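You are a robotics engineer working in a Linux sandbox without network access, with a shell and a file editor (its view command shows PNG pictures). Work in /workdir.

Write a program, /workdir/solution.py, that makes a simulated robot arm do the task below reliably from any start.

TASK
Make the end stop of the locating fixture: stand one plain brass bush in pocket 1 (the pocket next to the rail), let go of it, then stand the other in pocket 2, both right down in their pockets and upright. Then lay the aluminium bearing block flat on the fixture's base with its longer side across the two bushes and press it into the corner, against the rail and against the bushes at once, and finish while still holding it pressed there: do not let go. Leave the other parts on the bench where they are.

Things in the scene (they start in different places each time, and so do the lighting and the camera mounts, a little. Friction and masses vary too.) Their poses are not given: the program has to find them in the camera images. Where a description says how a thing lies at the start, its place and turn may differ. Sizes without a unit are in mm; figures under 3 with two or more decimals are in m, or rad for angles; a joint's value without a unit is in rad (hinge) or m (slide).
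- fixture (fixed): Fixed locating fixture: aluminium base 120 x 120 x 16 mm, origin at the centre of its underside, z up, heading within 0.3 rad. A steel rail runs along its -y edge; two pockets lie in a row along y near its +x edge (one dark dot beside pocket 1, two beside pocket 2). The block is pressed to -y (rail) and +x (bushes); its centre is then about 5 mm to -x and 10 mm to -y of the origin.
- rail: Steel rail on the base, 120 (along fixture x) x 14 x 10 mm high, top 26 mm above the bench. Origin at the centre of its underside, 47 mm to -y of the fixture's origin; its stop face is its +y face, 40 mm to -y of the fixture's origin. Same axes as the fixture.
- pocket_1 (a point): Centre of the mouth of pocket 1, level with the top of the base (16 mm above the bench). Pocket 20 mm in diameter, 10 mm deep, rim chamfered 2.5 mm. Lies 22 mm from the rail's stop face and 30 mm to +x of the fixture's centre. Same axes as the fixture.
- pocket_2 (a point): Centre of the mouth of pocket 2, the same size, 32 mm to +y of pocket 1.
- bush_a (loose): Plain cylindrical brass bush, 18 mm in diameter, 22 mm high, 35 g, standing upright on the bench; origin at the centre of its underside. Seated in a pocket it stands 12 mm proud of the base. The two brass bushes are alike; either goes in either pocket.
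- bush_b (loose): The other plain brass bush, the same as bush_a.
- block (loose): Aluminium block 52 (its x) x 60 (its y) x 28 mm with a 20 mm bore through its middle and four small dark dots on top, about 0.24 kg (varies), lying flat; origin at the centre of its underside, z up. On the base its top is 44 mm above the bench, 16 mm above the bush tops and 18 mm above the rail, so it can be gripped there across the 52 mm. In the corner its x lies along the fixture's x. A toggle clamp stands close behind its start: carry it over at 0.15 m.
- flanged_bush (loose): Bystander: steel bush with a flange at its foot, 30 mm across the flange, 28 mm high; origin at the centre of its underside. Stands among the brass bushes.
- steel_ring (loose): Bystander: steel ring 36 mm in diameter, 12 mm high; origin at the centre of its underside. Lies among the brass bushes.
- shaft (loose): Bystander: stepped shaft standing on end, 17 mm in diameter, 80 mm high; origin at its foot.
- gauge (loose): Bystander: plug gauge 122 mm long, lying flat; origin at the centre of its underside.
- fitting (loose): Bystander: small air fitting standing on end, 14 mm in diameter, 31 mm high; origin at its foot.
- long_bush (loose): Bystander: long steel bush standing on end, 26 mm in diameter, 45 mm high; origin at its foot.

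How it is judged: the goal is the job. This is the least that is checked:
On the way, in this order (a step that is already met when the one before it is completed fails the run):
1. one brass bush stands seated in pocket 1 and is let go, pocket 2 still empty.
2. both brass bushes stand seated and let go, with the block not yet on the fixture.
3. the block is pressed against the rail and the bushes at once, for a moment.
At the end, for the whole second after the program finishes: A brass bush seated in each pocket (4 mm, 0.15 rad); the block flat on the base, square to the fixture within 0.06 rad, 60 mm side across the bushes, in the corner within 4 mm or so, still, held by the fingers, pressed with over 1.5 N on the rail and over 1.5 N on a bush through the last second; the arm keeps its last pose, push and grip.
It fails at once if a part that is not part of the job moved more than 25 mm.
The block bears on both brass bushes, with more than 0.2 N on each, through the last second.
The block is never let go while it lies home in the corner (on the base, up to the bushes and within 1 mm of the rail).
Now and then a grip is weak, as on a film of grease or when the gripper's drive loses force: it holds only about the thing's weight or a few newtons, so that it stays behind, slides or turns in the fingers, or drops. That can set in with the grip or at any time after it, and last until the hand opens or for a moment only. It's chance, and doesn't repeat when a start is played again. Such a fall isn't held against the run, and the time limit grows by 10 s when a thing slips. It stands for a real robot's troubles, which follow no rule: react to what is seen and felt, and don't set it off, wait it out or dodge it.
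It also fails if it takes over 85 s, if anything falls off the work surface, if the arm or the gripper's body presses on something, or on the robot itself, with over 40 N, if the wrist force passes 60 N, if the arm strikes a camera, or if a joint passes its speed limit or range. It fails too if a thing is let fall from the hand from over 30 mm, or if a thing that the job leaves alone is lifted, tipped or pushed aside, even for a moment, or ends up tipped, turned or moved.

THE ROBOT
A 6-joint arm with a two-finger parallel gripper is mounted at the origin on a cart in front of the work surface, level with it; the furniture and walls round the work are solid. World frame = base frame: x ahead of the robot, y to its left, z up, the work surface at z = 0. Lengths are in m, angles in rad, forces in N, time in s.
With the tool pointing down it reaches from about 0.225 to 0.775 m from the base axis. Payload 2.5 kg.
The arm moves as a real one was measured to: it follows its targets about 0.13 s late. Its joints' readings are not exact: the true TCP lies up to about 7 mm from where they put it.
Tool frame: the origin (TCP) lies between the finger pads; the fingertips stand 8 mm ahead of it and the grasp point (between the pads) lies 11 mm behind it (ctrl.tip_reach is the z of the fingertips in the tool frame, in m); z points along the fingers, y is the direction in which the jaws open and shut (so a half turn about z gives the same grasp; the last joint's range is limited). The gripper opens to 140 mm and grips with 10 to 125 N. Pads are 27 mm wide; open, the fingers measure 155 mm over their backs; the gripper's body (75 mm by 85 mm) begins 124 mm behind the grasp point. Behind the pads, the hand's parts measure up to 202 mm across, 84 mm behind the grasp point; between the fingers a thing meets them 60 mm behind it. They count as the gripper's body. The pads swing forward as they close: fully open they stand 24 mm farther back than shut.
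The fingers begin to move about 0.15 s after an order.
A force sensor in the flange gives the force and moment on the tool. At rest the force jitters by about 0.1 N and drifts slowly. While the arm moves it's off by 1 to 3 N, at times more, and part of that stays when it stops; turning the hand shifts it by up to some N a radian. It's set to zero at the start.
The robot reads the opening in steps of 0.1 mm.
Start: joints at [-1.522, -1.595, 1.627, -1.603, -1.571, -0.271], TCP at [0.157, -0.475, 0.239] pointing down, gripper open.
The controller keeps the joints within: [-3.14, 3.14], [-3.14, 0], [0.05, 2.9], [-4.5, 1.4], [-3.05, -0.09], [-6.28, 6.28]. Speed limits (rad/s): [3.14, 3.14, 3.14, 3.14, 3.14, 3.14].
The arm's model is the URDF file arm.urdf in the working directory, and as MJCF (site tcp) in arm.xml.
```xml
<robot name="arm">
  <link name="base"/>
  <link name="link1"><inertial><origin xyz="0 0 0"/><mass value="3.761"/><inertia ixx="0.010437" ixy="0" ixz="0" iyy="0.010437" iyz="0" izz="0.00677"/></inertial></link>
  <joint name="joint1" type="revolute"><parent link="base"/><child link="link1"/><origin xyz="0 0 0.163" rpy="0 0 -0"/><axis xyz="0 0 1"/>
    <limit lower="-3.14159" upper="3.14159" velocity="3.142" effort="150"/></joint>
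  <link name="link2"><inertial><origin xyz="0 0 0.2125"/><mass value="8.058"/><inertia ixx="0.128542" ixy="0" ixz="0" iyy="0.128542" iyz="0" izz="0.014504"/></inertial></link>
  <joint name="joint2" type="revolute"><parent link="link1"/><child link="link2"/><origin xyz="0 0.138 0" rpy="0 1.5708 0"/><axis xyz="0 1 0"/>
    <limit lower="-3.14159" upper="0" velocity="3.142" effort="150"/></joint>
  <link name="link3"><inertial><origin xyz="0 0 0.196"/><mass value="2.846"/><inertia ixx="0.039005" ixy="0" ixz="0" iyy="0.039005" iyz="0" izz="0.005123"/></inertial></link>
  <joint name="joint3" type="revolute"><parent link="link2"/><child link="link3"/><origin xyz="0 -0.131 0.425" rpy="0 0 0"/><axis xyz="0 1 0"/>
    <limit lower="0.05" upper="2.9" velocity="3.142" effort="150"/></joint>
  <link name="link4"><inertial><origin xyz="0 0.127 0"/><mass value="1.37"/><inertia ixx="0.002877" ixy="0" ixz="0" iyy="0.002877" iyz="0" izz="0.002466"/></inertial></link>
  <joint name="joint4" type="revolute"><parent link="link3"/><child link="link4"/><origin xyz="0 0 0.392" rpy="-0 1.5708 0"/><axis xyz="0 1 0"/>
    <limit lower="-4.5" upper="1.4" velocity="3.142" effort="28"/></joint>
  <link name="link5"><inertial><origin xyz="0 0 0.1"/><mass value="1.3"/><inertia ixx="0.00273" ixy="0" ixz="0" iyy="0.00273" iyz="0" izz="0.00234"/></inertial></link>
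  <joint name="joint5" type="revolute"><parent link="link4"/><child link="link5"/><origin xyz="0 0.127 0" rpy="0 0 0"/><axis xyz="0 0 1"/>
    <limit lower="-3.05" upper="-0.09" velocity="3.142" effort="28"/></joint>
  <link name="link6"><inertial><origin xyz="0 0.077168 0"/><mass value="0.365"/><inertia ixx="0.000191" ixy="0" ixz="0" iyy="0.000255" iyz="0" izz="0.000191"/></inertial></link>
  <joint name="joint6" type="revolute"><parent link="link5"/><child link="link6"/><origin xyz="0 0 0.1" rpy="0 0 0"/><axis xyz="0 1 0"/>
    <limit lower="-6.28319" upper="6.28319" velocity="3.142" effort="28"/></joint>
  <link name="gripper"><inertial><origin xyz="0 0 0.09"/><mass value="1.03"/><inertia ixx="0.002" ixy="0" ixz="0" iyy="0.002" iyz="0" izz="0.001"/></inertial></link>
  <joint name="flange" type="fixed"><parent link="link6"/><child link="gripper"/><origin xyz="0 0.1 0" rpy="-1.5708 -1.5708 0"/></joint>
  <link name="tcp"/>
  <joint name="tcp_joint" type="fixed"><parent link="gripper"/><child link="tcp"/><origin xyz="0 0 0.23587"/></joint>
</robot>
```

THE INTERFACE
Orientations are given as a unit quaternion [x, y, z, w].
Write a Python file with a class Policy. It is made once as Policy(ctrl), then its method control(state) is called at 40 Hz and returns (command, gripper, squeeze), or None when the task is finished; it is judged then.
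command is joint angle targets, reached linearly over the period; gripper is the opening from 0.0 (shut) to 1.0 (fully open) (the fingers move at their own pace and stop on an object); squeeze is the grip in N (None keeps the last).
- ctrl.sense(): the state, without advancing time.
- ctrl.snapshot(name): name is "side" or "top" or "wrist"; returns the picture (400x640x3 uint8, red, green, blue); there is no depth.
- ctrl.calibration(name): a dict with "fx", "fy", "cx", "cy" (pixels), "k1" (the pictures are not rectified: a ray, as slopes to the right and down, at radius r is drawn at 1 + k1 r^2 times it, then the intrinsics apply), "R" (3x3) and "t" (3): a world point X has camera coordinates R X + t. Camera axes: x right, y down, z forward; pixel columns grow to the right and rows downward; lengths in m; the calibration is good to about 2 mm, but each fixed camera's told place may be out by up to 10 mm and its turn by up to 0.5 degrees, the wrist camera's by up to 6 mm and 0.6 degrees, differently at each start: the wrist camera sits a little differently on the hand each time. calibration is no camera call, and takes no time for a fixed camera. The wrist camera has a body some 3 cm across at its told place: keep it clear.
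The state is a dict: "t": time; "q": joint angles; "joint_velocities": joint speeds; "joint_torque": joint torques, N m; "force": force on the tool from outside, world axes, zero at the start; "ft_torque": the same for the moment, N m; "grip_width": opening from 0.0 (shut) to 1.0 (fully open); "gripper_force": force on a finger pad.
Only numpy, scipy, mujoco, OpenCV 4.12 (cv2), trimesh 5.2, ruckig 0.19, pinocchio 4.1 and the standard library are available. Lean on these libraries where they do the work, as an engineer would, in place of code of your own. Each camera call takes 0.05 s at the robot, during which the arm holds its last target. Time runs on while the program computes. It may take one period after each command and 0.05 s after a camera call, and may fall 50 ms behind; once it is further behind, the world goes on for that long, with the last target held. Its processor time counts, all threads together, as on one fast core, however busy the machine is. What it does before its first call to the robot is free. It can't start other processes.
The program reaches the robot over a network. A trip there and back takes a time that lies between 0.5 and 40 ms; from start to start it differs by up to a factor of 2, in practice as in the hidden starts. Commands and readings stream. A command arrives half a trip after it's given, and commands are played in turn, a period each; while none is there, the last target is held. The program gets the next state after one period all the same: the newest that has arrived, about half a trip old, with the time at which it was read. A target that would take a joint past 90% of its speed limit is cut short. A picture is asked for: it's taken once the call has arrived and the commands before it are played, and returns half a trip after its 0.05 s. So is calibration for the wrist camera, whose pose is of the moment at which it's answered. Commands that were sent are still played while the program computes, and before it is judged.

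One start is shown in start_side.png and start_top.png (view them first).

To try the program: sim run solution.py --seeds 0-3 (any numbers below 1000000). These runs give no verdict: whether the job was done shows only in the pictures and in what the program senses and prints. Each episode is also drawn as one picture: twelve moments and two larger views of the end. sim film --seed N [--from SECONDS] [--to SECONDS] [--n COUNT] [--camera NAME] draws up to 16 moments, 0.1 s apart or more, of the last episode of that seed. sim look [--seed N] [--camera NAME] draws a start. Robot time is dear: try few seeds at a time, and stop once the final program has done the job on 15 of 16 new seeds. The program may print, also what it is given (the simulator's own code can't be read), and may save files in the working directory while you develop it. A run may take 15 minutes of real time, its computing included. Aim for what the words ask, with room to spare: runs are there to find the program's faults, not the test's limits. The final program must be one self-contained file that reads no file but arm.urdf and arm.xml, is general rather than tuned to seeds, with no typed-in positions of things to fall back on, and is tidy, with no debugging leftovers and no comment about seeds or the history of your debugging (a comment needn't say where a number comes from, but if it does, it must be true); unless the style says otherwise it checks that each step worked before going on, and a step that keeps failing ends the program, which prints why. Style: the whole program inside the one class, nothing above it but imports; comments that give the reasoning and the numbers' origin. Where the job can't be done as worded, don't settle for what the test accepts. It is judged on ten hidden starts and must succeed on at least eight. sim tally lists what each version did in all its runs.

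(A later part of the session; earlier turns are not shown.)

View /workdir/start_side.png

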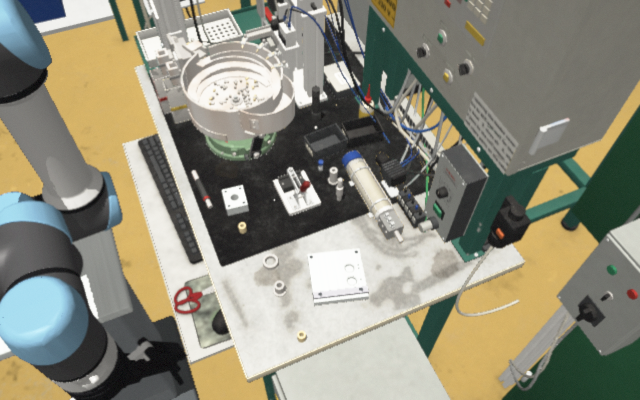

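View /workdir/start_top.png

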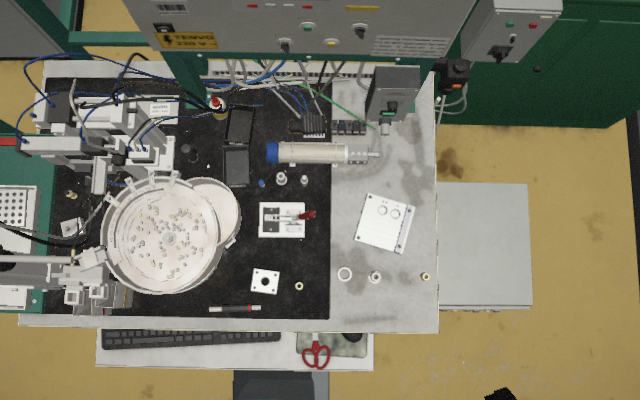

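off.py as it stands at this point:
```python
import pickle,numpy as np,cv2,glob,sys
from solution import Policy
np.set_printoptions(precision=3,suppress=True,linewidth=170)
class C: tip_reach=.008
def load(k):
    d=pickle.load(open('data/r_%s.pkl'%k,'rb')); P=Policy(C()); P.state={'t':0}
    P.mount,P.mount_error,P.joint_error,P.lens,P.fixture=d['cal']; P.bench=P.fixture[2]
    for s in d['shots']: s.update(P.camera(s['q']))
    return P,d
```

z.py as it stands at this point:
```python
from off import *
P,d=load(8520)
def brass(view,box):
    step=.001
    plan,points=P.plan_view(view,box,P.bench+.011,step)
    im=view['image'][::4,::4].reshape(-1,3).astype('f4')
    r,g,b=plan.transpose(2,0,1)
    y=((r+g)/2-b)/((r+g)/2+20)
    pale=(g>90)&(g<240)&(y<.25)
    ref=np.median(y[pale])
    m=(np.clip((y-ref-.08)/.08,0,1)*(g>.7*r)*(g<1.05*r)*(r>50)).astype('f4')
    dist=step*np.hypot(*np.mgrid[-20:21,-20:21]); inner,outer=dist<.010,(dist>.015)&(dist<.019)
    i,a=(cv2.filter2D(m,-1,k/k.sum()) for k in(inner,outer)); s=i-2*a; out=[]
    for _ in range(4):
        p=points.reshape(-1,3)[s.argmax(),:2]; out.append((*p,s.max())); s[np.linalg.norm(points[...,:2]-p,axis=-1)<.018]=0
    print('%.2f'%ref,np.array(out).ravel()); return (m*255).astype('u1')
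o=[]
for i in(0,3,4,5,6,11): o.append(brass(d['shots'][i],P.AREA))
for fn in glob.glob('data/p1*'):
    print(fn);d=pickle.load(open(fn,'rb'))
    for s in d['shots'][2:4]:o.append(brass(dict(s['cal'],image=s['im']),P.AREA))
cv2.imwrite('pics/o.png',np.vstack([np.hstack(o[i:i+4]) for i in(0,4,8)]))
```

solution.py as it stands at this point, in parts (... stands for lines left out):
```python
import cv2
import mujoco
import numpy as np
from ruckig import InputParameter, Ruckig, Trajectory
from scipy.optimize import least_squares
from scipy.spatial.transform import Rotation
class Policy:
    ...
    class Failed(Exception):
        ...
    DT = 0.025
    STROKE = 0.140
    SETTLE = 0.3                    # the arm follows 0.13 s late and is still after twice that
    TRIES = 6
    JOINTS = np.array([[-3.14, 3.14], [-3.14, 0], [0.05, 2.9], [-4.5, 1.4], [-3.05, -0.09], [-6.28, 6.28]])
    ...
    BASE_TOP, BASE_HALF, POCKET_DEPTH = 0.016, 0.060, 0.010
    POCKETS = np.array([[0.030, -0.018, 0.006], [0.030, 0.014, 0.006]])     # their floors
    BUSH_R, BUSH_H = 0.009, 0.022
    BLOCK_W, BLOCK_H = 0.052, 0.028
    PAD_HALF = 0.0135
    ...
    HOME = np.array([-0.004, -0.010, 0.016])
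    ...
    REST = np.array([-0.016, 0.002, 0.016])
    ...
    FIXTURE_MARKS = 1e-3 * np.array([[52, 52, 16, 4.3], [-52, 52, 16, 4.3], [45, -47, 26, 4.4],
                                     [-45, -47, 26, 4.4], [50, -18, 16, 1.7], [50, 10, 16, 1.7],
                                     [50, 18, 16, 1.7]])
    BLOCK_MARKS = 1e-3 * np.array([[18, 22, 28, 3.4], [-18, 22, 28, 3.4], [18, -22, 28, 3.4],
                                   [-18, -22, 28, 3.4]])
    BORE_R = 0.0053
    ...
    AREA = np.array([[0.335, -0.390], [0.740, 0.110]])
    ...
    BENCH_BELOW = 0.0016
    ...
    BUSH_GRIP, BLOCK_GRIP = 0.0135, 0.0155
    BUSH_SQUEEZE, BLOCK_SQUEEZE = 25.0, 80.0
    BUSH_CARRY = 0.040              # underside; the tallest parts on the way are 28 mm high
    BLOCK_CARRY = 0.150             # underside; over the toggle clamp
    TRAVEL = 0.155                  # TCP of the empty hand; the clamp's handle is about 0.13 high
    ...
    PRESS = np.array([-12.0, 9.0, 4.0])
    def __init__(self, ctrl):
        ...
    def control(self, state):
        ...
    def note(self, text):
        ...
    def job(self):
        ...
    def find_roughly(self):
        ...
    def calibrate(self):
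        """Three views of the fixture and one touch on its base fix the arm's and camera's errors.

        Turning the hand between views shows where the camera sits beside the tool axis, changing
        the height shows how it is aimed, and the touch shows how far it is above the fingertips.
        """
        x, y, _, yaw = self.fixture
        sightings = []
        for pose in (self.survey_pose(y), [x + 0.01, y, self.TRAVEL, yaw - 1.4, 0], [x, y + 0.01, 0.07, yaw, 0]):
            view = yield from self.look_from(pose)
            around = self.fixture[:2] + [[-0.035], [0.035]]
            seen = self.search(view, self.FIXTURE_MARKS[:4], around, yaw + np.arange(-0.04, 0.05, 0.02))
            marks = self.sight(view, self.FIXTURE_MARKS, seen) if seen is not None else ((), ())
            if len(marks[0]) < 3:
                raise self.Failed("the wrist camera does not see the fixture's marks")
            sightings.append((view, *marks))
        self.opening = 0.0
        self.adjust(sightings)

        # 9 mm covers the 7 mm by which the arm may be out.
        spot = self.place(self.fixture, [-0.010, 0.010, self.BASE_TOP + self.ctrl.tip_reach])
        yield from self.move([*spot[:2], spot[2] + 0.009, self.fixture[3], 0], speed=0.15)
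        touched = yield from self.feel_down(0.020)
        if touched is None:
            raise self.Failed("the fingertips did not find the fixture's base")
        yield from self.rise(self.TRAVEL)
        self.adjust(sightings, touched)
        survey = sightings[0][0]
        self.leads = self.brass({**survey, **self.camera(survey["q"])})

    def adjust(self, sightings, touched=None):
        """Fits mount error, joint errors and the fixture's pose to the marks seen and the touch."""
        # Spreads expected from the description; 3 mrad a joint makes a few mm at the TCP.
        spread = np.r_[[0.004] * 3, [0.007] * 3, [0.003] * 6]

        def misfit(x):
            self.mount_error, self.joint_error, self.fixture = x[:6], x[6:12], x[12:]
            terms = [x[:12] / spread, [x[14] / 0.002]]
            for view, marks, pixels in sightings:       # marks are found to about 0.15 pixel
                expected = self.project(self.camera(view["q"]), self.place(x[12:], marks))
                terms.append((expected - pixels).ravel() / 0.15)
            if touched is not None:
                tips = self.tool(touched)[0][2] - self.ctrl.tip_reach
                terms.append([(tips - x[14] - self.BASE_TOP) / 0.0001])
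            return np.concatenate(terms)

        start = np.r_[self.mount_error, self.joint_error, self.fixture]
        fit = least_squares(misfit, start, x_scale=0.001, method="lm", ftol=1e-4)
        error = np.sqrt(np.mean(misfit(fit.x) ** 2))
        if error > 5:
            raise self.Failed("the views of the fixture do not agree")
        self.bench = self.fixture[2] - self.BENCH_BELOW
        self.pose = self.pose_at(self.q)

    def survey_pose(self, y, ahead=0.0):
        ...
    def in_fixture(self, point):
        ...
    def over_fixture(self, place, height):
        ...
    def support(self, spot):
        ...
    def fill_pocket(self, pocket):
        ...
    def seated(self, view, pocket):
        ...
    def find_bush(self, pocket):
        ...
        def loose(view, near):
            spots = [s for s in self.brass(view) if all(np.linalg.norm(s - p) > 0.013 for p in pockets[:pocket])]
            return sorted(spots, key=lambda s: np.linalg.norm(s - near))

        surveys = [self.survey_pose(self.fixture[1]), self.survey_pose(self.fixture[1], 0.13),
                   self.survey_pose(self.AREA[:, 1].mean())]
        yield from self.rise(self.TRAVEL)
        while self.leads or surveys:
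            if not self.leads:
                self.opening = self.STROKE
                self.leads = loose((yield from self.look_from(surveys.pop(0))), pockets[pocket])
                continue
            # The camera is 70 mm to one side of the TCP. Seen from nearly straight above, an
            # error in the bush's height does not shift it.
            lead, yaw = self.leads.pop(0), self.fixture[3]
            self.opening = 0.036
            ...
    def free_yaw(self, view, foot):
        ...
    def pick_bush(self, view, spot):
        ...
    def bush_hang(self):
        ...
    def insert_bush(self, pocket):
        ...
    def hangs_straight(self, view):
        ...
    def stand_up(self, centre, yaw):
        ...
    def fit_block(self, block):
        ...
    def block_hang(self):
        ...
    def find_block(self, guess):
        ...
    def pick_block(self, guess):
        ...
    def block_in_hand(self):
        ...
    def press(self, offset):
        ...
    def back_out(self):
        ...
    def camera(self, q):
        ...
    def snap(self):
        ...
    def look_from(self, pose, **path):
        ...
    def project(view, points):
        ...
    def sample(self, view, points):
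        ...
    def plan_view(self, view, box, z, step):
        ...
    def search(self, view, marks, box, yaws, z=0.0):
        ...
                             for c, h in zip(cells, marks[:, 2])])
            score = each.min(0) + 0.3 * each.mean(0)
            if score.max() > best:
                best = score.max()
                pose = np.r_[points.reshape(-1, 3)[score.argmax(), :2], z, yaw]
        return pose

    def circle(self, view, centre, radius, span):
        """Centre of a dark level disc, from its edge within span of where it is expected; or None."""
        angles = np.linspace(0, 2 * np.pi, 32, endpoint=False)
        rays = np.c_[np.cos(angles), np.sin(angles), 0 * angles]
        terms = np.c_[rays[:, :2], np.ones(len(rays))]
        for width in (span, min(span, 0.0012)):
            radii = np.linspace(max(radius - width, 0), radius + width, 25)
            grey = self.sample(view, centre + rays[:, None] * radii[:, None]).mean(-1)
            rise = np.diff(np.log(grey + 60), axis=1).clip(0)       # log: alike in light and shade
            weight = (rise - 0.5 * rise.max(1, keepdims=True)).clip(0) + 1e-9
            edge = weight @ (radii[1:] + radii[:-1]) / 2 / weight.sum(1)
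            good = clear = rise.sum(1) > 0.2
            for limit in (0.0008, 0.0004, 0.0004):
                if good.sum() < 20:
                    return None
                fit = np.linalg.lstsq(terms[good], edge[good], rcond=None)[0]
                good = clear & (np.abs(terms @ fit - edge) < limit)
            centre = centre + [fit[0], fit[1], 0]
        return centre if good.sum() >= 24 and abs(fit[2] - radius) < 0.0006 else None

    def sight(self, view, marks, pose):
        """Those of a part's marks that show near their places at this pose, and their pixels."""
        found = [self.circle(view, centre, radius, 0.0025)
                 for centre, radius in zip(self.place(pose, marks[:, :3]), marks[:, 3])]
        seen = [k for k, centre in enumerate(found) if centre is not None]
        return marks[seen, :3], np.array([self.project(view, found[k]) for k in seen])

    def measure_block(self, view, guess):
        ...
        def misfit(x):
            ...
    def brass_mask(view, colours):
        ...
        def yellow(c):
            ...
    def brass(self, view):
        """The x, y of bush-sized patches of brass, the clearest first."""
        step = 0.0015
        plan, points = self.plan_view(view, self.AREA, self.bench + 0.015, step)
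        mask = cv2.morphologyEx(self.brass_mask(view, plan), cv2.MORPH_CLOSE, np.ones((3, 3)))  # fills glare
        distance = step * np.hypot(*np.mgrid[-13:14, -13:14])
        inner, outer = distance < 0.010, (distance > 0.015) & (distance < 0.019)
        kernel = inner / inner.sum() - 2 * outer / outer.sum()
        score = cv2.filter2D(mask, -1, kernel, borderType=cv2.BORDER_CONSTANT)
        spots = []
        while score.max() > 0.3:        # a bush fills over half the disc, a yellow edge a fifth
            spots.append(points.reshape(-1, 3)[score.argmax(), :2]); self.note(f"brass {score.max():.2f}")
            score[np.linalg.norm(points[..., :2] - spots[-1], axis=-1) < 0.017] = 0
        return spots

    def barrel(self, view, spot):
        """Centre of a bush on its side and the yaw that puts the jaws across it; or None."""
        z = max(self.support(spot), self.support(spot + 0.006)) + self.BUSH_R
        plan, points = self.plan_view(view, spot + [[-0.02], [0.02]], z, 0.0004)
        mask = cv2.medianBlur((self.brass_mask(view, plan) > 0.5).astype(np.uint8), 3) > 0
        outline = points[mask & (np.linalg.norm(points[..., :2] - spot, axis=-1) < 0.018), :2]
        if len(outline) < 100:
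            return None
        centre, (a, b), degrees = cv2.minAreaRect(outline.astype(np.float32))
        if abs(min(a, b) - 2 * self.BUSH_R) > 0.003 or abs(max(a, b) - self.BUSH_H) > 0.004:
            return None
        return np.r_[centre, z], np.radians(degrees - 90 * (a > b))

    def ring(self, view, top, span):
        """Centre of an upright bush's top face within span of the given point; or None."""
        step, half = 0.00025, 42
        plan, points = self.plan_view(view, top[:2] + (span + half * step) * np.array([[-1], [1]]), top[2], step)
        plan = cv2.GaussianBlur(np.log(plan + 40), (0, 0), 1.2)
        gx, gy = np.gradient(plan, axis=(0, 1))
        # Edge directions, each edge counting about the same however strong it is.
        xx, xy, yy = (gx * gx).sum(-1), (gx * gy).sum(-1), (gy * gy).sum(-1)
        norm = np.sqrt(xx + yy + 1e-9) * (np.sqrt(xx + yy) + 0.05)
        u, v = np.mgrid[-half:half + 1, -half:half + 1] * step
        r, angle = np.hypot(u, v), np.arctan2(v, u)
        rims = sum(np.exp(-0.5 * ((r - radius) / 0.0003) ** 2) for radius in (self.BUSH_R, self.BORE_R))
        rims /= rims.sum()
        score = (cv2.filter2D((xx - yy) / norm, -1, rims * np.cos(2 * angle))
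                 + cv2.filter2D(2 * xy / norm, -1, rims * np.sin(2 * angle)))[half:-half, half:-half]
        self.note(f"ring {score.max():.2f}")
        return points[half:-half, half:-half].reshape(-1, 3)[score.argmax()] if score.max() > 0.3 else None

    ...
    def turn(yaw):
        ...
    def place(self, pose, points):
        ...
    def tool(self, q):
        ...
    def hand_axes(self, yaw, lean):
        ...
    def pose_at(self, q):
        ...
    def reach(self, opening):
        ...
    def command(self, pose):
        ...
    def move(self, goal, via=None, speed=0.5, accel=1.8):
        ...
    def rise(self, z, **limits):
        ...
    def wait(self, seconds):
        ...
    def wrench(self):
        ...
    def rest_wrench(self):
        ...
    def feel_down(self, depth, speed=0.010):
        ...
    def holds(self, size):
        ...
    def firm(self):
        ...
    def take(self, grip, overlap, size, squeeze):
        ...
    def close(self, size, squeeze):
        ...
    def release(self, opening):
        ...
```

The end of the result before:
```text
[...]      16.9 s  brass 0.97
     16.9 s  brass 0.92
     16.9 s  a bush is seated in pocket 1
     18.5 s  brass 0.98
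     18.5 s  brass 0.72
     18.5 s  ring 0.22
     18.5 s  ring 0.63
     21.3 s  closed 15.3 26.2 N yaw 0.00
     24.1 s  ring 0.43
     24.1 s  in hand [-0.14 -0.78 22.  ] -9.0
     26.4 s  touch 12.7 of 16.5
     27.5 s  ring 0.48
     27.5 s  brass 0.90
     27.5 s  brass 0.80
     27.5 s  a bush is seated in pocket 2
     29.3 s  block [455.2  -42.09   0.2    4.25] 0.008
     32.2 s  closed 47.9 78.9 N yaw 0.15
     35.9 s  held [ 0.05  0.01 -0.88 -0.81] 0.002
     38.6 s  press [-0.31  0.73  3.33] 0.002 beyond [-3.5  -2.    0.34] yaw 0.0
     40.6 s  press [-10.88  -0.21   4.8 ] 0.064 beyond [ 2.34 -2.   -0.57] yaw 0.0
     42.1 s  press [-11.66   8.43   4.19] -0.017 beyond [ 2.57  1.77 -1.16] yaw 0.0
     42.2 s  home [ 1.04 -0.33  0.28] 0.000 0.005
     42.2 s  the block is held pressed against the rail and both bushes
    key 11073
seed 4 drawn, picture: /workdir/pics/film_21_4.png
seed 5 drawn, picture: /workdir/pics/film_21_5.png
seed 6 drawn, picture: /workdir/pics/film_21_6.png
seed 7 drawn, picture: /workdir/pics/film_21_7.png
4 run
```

```bash
cd /workdir; python - <<'E'
import pickle,cv2,numpy as np
o=[pickle.load(open('data/r_12150.pkl','rb'))['shots'][0]['image'],pickle.load(open('data/r_8520.pkl','rb'))['shots'][0]['image']]
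o2=[cv2.resize(pickle.load(open('data/r_%d.pkl'%k,'rb'))['shots'][-1]['image'][110:310,160:480],None,fx=2,fy=2,interpolation=cv2.INTER_CUBIC) for k in(8177,11073)]
cv2.imwrite('pics/o.png',np.vstack([np.hstack(o),np.hstack(o2)])[...,::-1])
E
```

View /workdir/pics/o.png

View /workdir/pics/film_21_4.png

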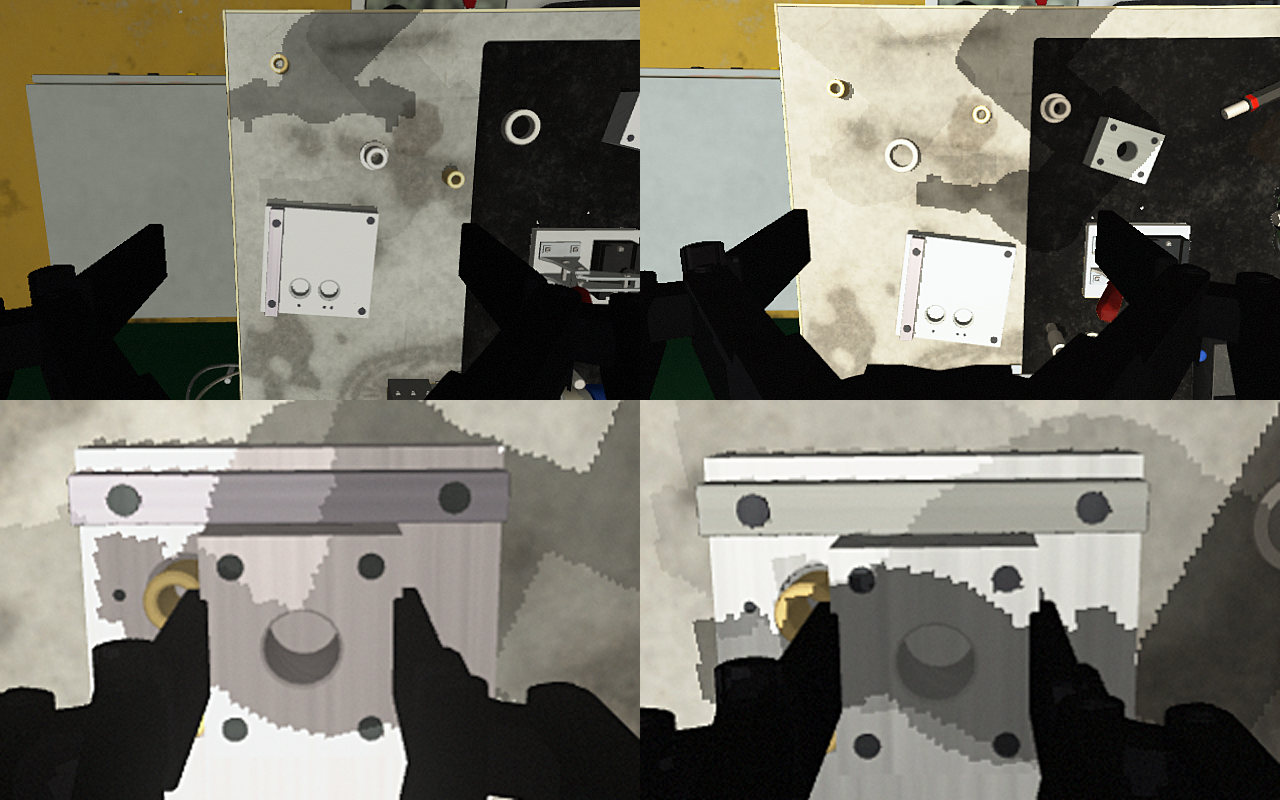

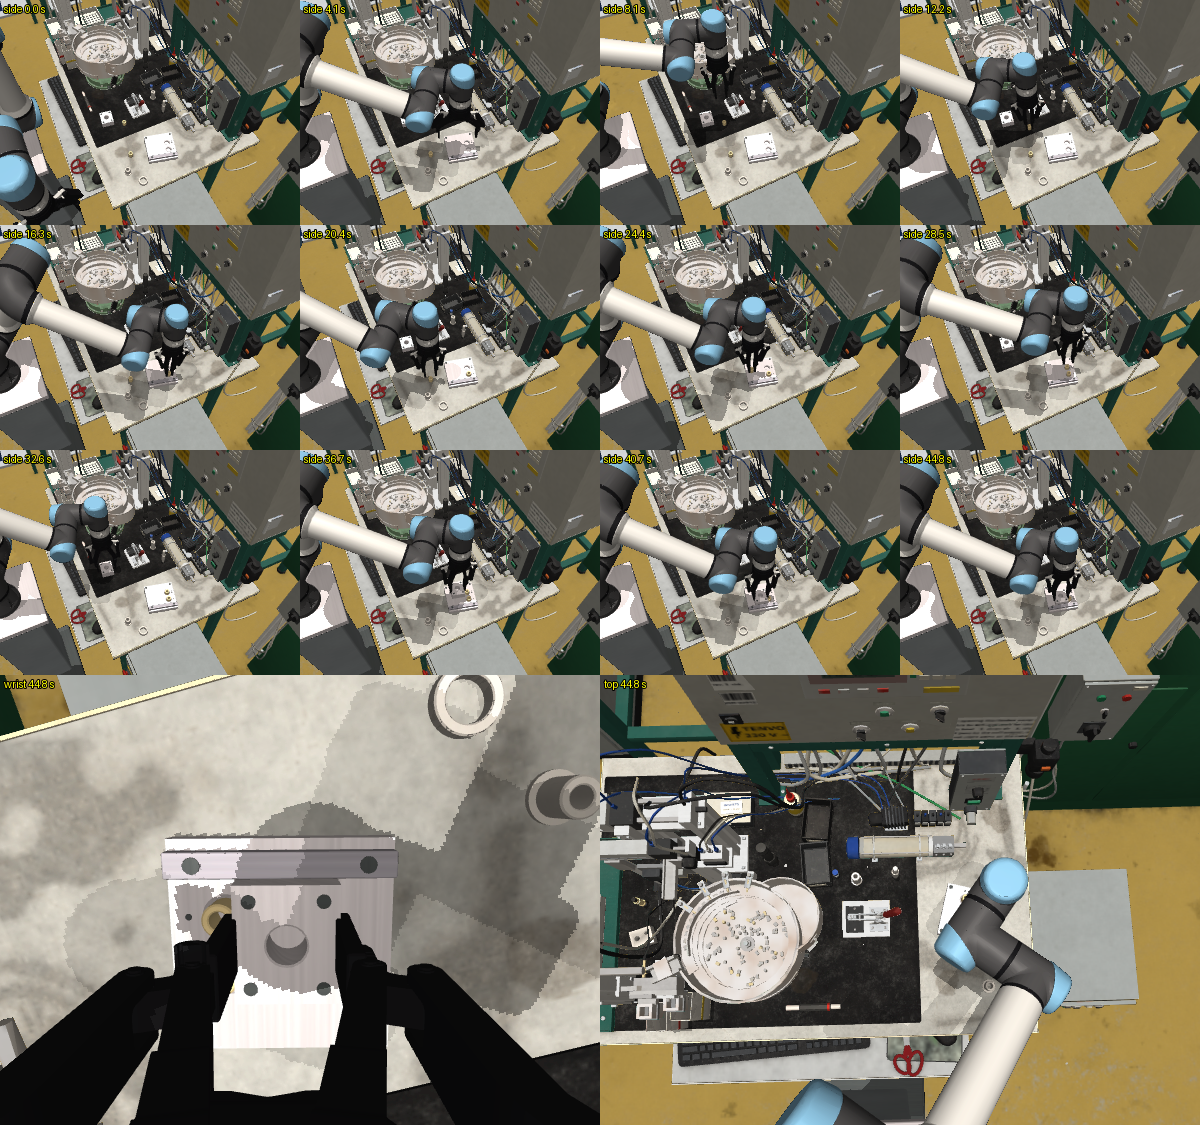

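```bash
cd /workdir; cat > z.py <<'E'
from off import *
def dbg(P,view,centre,radius,span):
    angles = np.linspace(0, 2 * np.pi, 32, endpoint=False)
    rays = np.c_[np.cos(angles), np.sin(angles), 0 * angles]
    terms = np.c_[rays[:, :2], np.ones(len(rays))]; out=[]
    for width in (span, min(span, 0.0012)):
        radii = np.linspace(max(radius - width, 0), radius + width, 25)
        grey = P.sample(view, centre + rays[:, None] * radii[:, None]).mean(-1)
        rise = np.diff(np.log(grey + 60), axis=1).clip(0)
        weight = (rise - 0.5 * rise.max(1, keepdims=True)).clip(0) + 1e-9
        edge = weight @ (radii[1:] + radii[:-1]) / 2 / weight.sum(1)
        good = clear = rise.sum(1) > 0.2
        for limit in (0.0008, 0.0004, 0.0004):
            fit = np.linalg.lstsq(terms[good], edge[good], rcond=None)[0]
            good = clear & (np.abs(terms @ fit - edge) < limit); out.append(int(good.sum()))
        centre = centre + [fit[0], fit[1], 0]; out.append(fit*1e3)
    print('  ',radius,clear.sum(),*out)
P,d=load(12150); v=d['shots'][0]; f=P.fixture
seen=P.search(v,P.FIXTURE_MARKS[:4],f[:2]+[[-.035],[.035]],f[3]+np.arange(-.04,.05,.02)); print(f,seen)
for c,r in zip(P.place(seen,P.FIXTURE_MARKS[:,:3]),P.FIXTURE_MARKS[:,3]): dbg(P,v,c,r,.0025)
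for k in(8177,11073,8520):
  P,d=load(k)
  for v in d['shots'][-3:]:
    print(k,v['time']); g=v['pose'][:4]-[0,0,P.block_hang()+.001,0]
    for c,r in zip(P.place(g,P.BLOCK_MARKS[:,:3]),P.BLOCK_MARKS[:,3]): dbg(P,v,c,r,.0025)
E
python z.py
```

```text
[ 0.593 -0.32   0.    -0.06 ] [ 0.596 -0.319  0.    -0.08 ]
   0.0043 32 22 18 18 [1.796 2.399 3.602] 32 31 31 [0.073 0.125 4.108]
   0.0043 32 32 28 27 [-0.843  1.63   3.887] 32 32 32 [-0.009  0.12   4.06 ]
   0.0044 32 31 17 19 [2.421 0.275 4.011] 32 31 31 [0.244 0.039 4.371]
   0.0044 32 32 32 32 [0.322 0.094 4.243] 32 32 32 [-0.016 -0.002  4.239]
   0.0017 32 11 11 11 [3.023 1.08  0.435] 32 32 32 [-0.63  -0.102  1.281]
   0.0017 17 8 8 8 [0.723 0.516 2.666] 17 15 15 [1.372 0.83  1.091]
   0.0017 5 9 9 9 [0.613 0.07  3.124] 5 5 5 [0.362 0.518 2.076]
8177 33.975
   0.0034 32 32 32 32 [-0.135 -0.005  3.238] 32 32 32 [0.008 0.002 3.229]
   0.0034 32 32 32 32 [-0.015 -0.026  3.29 ] 32 32 32 [ 0.002 -0.001  3.289]
   0.0034 32 32 32 32 [-0.088  0.11   3.28 ] 32 32 32 [-0.012  0.004  3.273]
   0.0034 32 32 32 32 [-0.076  0.136  3.296] 32 32 32 [-0.001 -0.003  3.3  ]
8177 37.0667
   0.0034 32 32 32 32 [-0.183 -0.005  3.309] 32 32 32 [0.003 0.002 3.307]
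   0.0034 32 32 32 32 [-0.085 -0.008  3.348] 32 32 32 [ 0.    -0.002  3.34 ]
   0.0034 32 32 32 32 [-0.1    0.122  3.313] 32 32 32 [-0.001 -0.005  3.309]
   0.0034 32 32 32 32 [-0.059  0.16   3.33 ] 32 32 32 [0.005 0.002 3.319]
8177 43.3583
   0.0034 32 32 26 24 [-1.516  1.534  2.961] 32 32 32 [0.124 0.008 3.31 ]
   0.0034 32 32 29 27 [-1.198  1.527  3.005] 32 31 31 [-0.04   0.014  3.307]
   0.0034 32 32 23 24 [-1.301  1.654  2.932] 32 32 32 [-0.057  0.092  3.307]
   0.0034 32 32 30 27 [-1.154  1.708  2.982] 32 32 32 [0.032 0.003 3.316]
11073 32.85
   0.0034 32 32 32 32 [0.109 0.041 3.348] 32 32 32 [0.003 0.004 3.345]
   0.0034 32 32 32 32 [0.092 0.08  3.342] 32 32 32 [-0.016  0.008  3.334]
   0.0034 32 32 32 32 [0.088 0.032 3.324] 32 32 32 [0.007 0.006 3.315]
   0.0034 32 32 29 28 [0.131 0.132 3.337] 32 30 28 [0.022 0.028 3.349]
11073 35.8583
   0.0034 32 32 32 32 [0.093 0.019 3.363] 32 32 32 [ 0.008 -0.01   3.36 ]
   0.0034 32 32 32 32 [0.082 0.053 3.355] 32 32 32 [-0.01   0.013  3.352]
   0.0034 32 32 32 32 [0.049 0.05  3.3  ] 32 32 32 [ 0.006 -0.011  3.294]
   0.0034 32 31 30 30 [0.046 0.054 3.296] 31 30 30 [-0.003  0.008  3.292]
11073 42.1167
   0.0034 32 32 32 32 [-1.372  1.296  3.083] 32 32 32 [0.011 0.016 3.361]
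   0.0034 32 32 31 31 [-1.226  1.42   3.127] 32 32 32 [-0.044 -0.015  3.386]
   0.0034 32 32 26 25 [-1.406  1.422  2.99 ] 32 32 32 [-0.009  0.069  3.269]
   0.0034 32 32 29 29 [-1.133  1.538  3.081] 31 30 30 [-0.108 -0.081  3.36 ]
8520 33.8667
   0.0034 32 32 32 32 [ 0.04  -0.212  3.342] 32 32 32 [0.008 0.003 3.326]
   0.0034 32 32 32 32 [ 0.039 -0.16   3.307] 32 32 32 [0.002 0.002 3.297]
   0.0034 32 32 32 32 [-0.058 -0.192  3.221] 32 32 32 [-0.006 -0.006  3.217]
   0.0034 32 32 32 32 [-0.038 -0.168  3.207] 32 32 32 [-0.005  0.002  3.206]
8520 36.8583
   0.0034 32 32 32 32 [ 0.089 -0.181  3.333] 32 32 32 [ 0.002 -0.     3.324]
   0.0034 32 32 32 32 [ 0.08  -0.147  3.321] 32 32 32 [0.005 0.01  3.315]
   0.0034 32 32 32 32 [-0.02  -0.182  3.239] 32 32 32 [-0.006  0.001  3.233]
   0.0034 32 32 32 32 [ 0.006 -0.135  3.239] 32 32 32 [-0.004 -0.006  3.234]
8520 43.225
   0.0034 32 32 32 32 [-1.206  1.229  3.128] 32 32 32 [0.037 0.006 3.349]
   0.0034 32 32 32 32 [-1.085  1.294  3.114] 32 32 32 [0.031 0.034 3.34 ]
   0.0034 32 32 32 32 [-1.253  1.355  2.932] 32 32 32 [-0.002 -0.003  3.207]
   0.0034 32 32 31 31 [-1.08   1.367  2.988] 32 32 32 [-0.003  0.019  3.214]
```

```bash
cd /workdir; cat > ed.py <<'E'
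class Ed:
    def __init__(e): e.s=open('solution.py').read()
    def between(e,a,b,new):
        i=e.s.index(a); j=e.s.index(b,i) if b else len(e.s); e.s=e.s[:i]+new+e.s[j:]
    def rep(e,a,b):
        assert e.s.count(a)>=1,a; e.s=e.s.replace(a,b)
    def save(e): open('solution.py','w').write(e.s)
E
python - <<'E'
from ed import *
e=Ed()
e.between('    def circle(','    def sight(','''    def circle(self, view, centre, radius, span=0.004):
        """Centre of a dark level disc within span of where it is expected; or None.

        Brightness is taken as a logarithm, so that an edge counts the same in light and shade.
        """
        step = 0.0004
        half = round((radius + 0.0015) / step)
        plan, points = self.plan_view(view, centre[:2] + (span + half * step) * np.array([[-1], [1]]), centre[2], step)
        beyond = step * np.hypot(*np.mgrid[-half:half + 1, -half:half + 1]) - radius
        inner, outer = (beyond > -0.0015) & (beyond < 0), (beyond > 0) & (beyond < 0.0015)
        score = cv2.filter2D(np.log(plan.mean(-1) + 60), -1, outer / outer.sum() - inner / inner.sum())
        centre = points[half:-half, half:-half].reshape(-1, 3)[score[half:-half, half:-half].argmax()]

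        # Refine on the rim, leaving out the rays on which a shadow's edge or a finger gets in.
        angles = np.linspace(0, 2 * np.pi, 32, endpoint=False)
        rays = np.c_[np.cos(angles), np.sin(angles), 0 * angles]
        terms = np.c_[rays[:, :2], np.ones(len(rays))]
        radii = radius + np.linspace(-0.0013, 0.0013, 21)
        for _ in range(2):
            grey = self.sample(view, centre + rays[:, None] * radii[:, None]).mean(-1)
            rise = np.diff(np.log(grey + 60), axis=1).clip(0)
            weight = (rise - 0.5 * rise.max(1, keepdims=True)).clip(0) + 1e-9
            edge = weight @ (radii[1:] + radii[:-1]) / 2 / weight.sum(1)
            good = clear = rise.sum(1) > 0.12
            for limit in (0.0008, 0.0004, 0.0004):
                if good.sum() < 22:
                    return None
                fit = np.linalg.lstsq(terms[good], edge[good], rcond=None)[0]
                good = clear & (np.abs(terms @ fit - edge) < limit)
            centre = centre + [fit[0], fit[1], 0]
        return centre if abs(fit[2] - radius) < 0.0006 else None

''')
e.rep("self.circle(view, centre, radius, 0.0025)","self.circle(view, centre, radius)")
e.rep("28, 3.4]","28, 3.3]")
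e.between('''            view = yield from self.look_from(pose)
            around''','        self.opening = 0.0\n        self.adjust','''            sightings.append((yield from self.sight_fixture(np.array(pose))))
''')
e.rep('    def adjust(','''    def sight_fixture(self, pose):
        """A view of the fixture, the marks that show in it and their pixels."""
        for shift in (0, 0.02, -0.02):      # stepping aside moves the hand's shadow
            view = yield from self.look_from(pose + [shift, 0, 0, 0, 0])
            seen = self.search(view, self.FIXTURE_MARKS[:4], self.fixture[:2] + [[-0.035], [0.035]],
                               self.fixture[3] + np.arange(-0.08, 0.09, 0.01))
            if seen is not None:
                marks, pixels = self.sight(view, self.FIXTURE_MARKS, seen)
                if len(marks) >= 4:
                    return view, marks, pixels
        raise self.Failed("the wrist camera does not see the fixture's marks")

    def adjust(''')
e.rep('''x_scale=0.001, method="lm", ftol=1e-4)
        error = np.sqrt(np.mean(misfit(fit.x) ** 2))
        if error > 5:''','''x_scale=0.001, loss="soft_l1", f_scale=2, ftol=1e-4)
        if np.median(np.abs(misfit(fit.x))) > 2:''')
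e.rep("centre, (a, b)","centre, (a, b)")
e.rep('''; self.note(f"brass {score.max():.2f}")''','')
e.rep('''        self.note(f"ring {score.max():.2f}")\n''','')
e.save()
E
cat > inj.py <<'E'
_Q=Policy
class Policy(_Q):
    # development only: opens the hand once, partway through a carry
    WHAT,FRAC=__WHAT__,__FRAC__
    def command(s,pose):
        super().command(pose)
        if getattr(s,'arm',None) is not None and np.linalg.norm(s.pose[:2]-s.arm[0])>s.FRAC*np.linalg.norm(s.arm[1]-s.arm[0]):
            s.arm=None; s.until=s.state['t']+.2; s.note('INJECT')
    def move(s,goal,via=None,**k):
        if not hasattr(s,'arm') and s.opening==0 and s.holds(s.WHAT) and np.linalg.norm(s.pose[:2]-goal[:2])>.05: s.arm=(s.pose[:2].copy(),np.array(goal[:2]))
        yield from super().move(goal,via,**k)
    def control(s,st):
        r=super().control(st)
        if r is not None and st['t']<getattr(s,'until',-1): return r[0],(s.WHAT+.012)/.14,r[2]
        return r
E
mk(){ cat solution.py dbg.py; sed "s/__WHAT__/$1/;s/__FRAC__/$2/" inj.py; }; mk .018 .25 > dev.py; sim run dev.py --seeds 6,8,9
```

```text
seed 6: ran (55.64 s)
  peaks (forces smoothed over 0.04 s; joint_speed as a share of its limit): {'wrist_N': 18.03, 'joint_speed': 0.71}
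  printed:
      6.6 s  touch 10.3 of 20.0
    cal [7, 7, 7] [ 0.08 -2.33  4.15 -1.59  0.1   4.76] [-0.    4.88  3.25  2.52 -0.06  0.74] [ 590.37 -317.47   -0.15  -77.63] rms 0.07
     11.1 s  closed 15.3 26.2 N yaw 0.00
     12.2 s  INJECT
     14.1 s  the bush dropped on the way
     22.3 s  closed 15.3 26.2 N yaw -1.57
     24.8 s  in hand [-0.4  -1.29 22.  ] -9.4
     27.0 s  touch 12.8 of 16.5
     28.1 s  a bush is seated in pocket 1
     32.7 s  closed 15.3 26.2 N yaw 0.00
     35.2 s  in hand [-0.42 -1.04 22.  ] -9.0
     38.9 s  a bush is seated in pocket 2
     40.9 s  block [ 444.48   17.25    0.24 -246.08] 0.013
     43.9 s  closed 47.9 78.8 N yaw -0.17
     47.9 s  held [-0.31  0.07 -1.72 -1.  ] 0.004
     50.7 s  press [-0.78  0.65  3.24] 0.007 beyond [-3.5  -2.    0.41] yaw 0.0
     52.5 s  press [-10.57   0.44   5.11] 0.075 beyond [ 1.94 -2.   -0.26] yaw 0.0
     54.2 s  press [-11.84   8.53   4.76] -0.013 beyond [ 2.26  1.71 -1.09] yaw 0.0
     54.3 s  home [ 0.83 -0.54  0.53] 0.001 0.008
     54.3 s  the block is held pressed against the rail and both bushes
    key 12150
seed 8: ran (65.36 s, 0.05 s of it while the program computed)
  peaks (forces smoothed over 0.04 s; joint_speed as a share of its limit): {'wrist_N': 15.97, 'joint_speed': 0.76}
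  printed:
      6.4 s  touch 8.3 of 20.0
    cal [4, 7, 7] [ 1.1   1.57  1.14  4.06 -0.94 -0.99] [-0.    2.95  3.28  1.99  0.03 -0.12] [ 582.38 -197.28    0.92  169.77] rms 0.06
     11.0 s  closed 15.6 25.7 N yaw 0.00
     12.1 s  INJECT
     13.8 s  the bush dropped on the way
     20.7 s  closed 15.3 26.1 N yaw 0.00
     22.7 s  in hand [-0.13 -0.74 22.  ] -8.8
     24.9 s  touch 12.7 of 16.5
     26.0 s  a bush is seated in pocket 1
     27.6 s  the bush lies on its side: standing it up
     33.5 s  touch 21.3 of 24.0
     34.1 s  closed 15.3 27.2 N yaw -3.19
     38.8 s  touch 5.9 of 10.0
     44.5 s  closed 15.4 25.9 N yaw 0.00
     45.9 s  in hand [-0.04 -0.25 22.  ] -8.2
     48.3 s  touch 13.9 of 16.5
     49.4 s  a bush is seated in pocket 2
     51.2 s  block [ 461.45    8.49    0.88 -149.14] 0.010
     54.1 s  closed 47.9 79.0 N yaw -0.32
     57.8 s  held [-0.09  0.1  -1.29 -1.96] 0.001
     60.5 s  press [-0.79  0.16  3.25] 0.001 beyond [-3.5  -2.    0.21] yaw 0.0
     62.4 s  press [-10.82  -0.08   4.44] 0.070 beyond [ 2.02 -2.   -0.32] yaw 0.0
     63.9 s  press [-11.76   8.32   4.76] -0.016 beyond [ 2.29  1.55 -1.12] yaw 0.0
     64.0 s  home [ 0.86 -0.44  0.44] -0.000 0.005
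     64.0 s  the block is held pressed against the rail and both bushes
    key 9038
seed 9: ran (55.56 s, 0.05 s of it while the program computed)
  peaks (forces smoothed over 0.04 s; joint_speed as a share of its limit): {'wrist_N': 16.59, 'joint_speed': 0.71}
  printed:
      6.5 s  touch 8.9 of 20.0
    cal [7, 7, 7] [ 0.23 -3.09  1.8   0.85 -7.34  3.24] [-0.    4.46  2.67  1.51  1.03  0.47] [ 581.54 -306.73    0.49  -76.63] rms 0.06
     11.7 s  closed 15.6 25.7 N yaw 0.79
     12.8 s  INJECT
     14.9 s  the bush dropped on the way
     21.6 s  closed 15.3 26.2 N yaw 0.00
     24.3 s  in hand [-0.19 -0.77 22.  ] -8.8
     26.6 s  touch 12.7 of 16.5
     27.7 s  a bush is seated in pocket 1
     32.1 s  closed 15.3 26.2 N yaw 0.00
     35.1 s  in hand [-0.21 -0.52 22.  ] -8.6
     38.8 s  a bush is seated in pocket 2
     40.8 s  block [450.75  14.73   0.16 631.82] 0.012
     43.8 s  closed 47.9 79.2 N yaw 0.71
     47.7 s  held [-0.1   0.2  -1.19 -0.54] 0.003
     50.7 s  press [-0.57  0.67  3.3 ] 0.011 beyond [-3.5  -2.    0.47] yaw 0.0
     52.6 s  press [-10.63  -0.07   4.72] 0.057 beyond [ 2.18 -2.   -0.25] yaw 0.0
     54.1 s  press [-11.71   8.48   4.64] -0.033 beyond [ 2.38  1.53 -0.88] yaw 0.0
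     54.2 s  home [ 0.87 -0.38  0.27] 0.001 0.005
     54.2 s  the block is held pressed against the rail and both bushes
    key 8309
seed 6 drawn, picture: /workdir/pics/film_24_6.png
seed 8 drawn, picture: /workdir/pics/film_24_8.png
seed 9 drawn, picture: /workdir/pics/film_24_9.png
3 run
```

```bash
cd /workdir; python - <<'E'
from off import *
for k in (12150,8309):
  P,d=load(k)
  for st,p,o in d['log'][::3]:
    if 36.5<st['t']<38.1: print(round(st['t'],2),P.in_fixture(P.tool(st['q'])[0])*1e3,round(st['grip_width']*140,1),round(st['gripper_force'],1),st['force'])
E
sim film --seed 8 --from 27 --to 43 --n 16
```

```text
36.52 [29.976 14.018 36.932] 17.0 7.9 [ 0.355 -0.511 -0.112]
36.6 [29.978 14.012 36.192] 17.0 7.9 [ 0.533 -0.546 -0.503]
36.67 [29.982 13.999 35.443] 17.0 7.9 [ 1.151 -1.075 -0.123]
36.75 [29.976 14.013 34.686] 17.0 7.9 [ 1.452 -0.392  0.048]
36.83 [29.981 14.019 33.943] 17.0 7.9 [ 0.727 -0.506 -0.268]
36.9 [29.979 14.011 33.19 ] 17.0 7.9 [ 0.615 -0.795 -0.386]
36.98 [29.98  14.025 32.431] 17.0 7.9 [ 0.25  -0.973 -0.054]
37.05 [29.978 14.017 31.683] 17.0 7.9 [ 0.746 -0.886 -0.01 ]
37.12 [29.978 14.007 30.935] 17.0 7.9 [ 0.175 -1.045 -0.152]
37.2 [29.978 14.012 30.187] 17.0 7.9 [ 0.628 -0.782 -0.461]
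37.27 [29.974 14.009 29.44 ] 17.0 7.9 [ 0.498 -0.915 -0.622]
37.35 [29.975 14.023 28.684] 17.0 7.9 [ 1.028 -1.075 -0.513]
37.42 [30.006 13.969 28.014] 17.0 7.9 [ 0.32  -1.517  0.599]
37.5 [30.022 13.954 27.305] 17.1 7.9 [ 0.111 -1.418  1.247]
37.58 [30.022 13.964 26.562] 17.1 7.9 [ 0.124 -0.585  1.01 ]
37.65 [30.015 13.959 25.805] 17.1 7.9 [ 0.124 -0.766  1.408]
37.73 [30.029 13.989 25.275] 17.1 7.9 [ 0.109 -0.958  0.935]
37.8 [30.019 13.966 25.068] 17.1 7.9 [ 0.23  -0.929  1.211]
37.88 [30.027 13.971 25.032] 17.1 7.9 [ 0.282 -0.915  1.09 ]
37.95 [30.028 13.975 25.005] 17.1 7.9 [ 0.09  -0.936  1.135]
38.02 [29.998 13.989 24.934] 29.1 0.0 [ 0.642 -0.963  0.161]
36.58 [29.979 14.012 35.438] 15.3 26.0 [-1.12  -0.771 -0.164]
36.65 [29.976 14.009 34.685] 15.3 26.0 [-1.051 -0.614 -0.678]
36.73 [29.981 14.005 33.942] 15.3 26.0 [-1.224 -0.527 -0.886]
36.8 [29.98  14.021 33.18 ] 15.3 26.0 [-1.018 -1.209 -0.74 ]
36.88 [29.976 14.009 32.432] 15.3 26.0 [-0.476 -1.036 -0.45 ]
36.95 [29.975 14.009 31.689] 15.3 26.0 [-0.693 -0.793 -0.909]
37.02 [29.979 14.017 30.938] 15.3 26.0 [-0.37  -0.392 -0.259]
37.1 [29.976 14.014 30.184] 15.3 26.0 [-1.021 -0.419 -0.091]
37.17 [29.98  14.016 29.436] 15.3 26.0 [-1.028 -0.695 -0.257]
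37.25 [29.98  14.021 28.69 ] 15.9 20.1 [-0.923 -0.998  0.698]
37.33 [30.015 13.984 28.024] 17.5 3.1 [-0.743 -0.482  0.743]
37.4 [30.005 13.99  27.246] 17.7 2.4 [-0.466 -0.846  0.317]
37.48 [30.009 13.992 26.5  ] 17.7 2.3 [-0.478 -1.03   0.232]
37.55 [30.006 13.99  25.749] 17.7 2.3 [-0.466 -0.976 -0.173]
37.62 [30.005 13.995 25.209] 17.7 2.3 [-0.112 -0.648 -0.519]
37.7 [30.002 14.001 25.003] 17.7 2.3 [-0.245 -0.622 -0.709]
37.77 [30.004 13.991 24.957] 17.7 2.3 [-0.359 -0.625 -0.454]
37.85 [30.092 13.939 25.073] 15.4 28.3 [ 0.135 -0.757  0.776]
37.92 [30.005 13.986 24.959] 28.5 0.0 [ 0.181 -1.022 -0.793]
38.0 [29.998 14.004 24.913] 30.0 0.0 [ 0.139 -0.966 -0.678]
38.08 [30.003 14.001 24.919] 30.0 0.0 [ 0.079 -1.09  -0.41 ]
picture: /workdir/pics/part_0_8.png
```

View /workdir/pics/part_0_8.png

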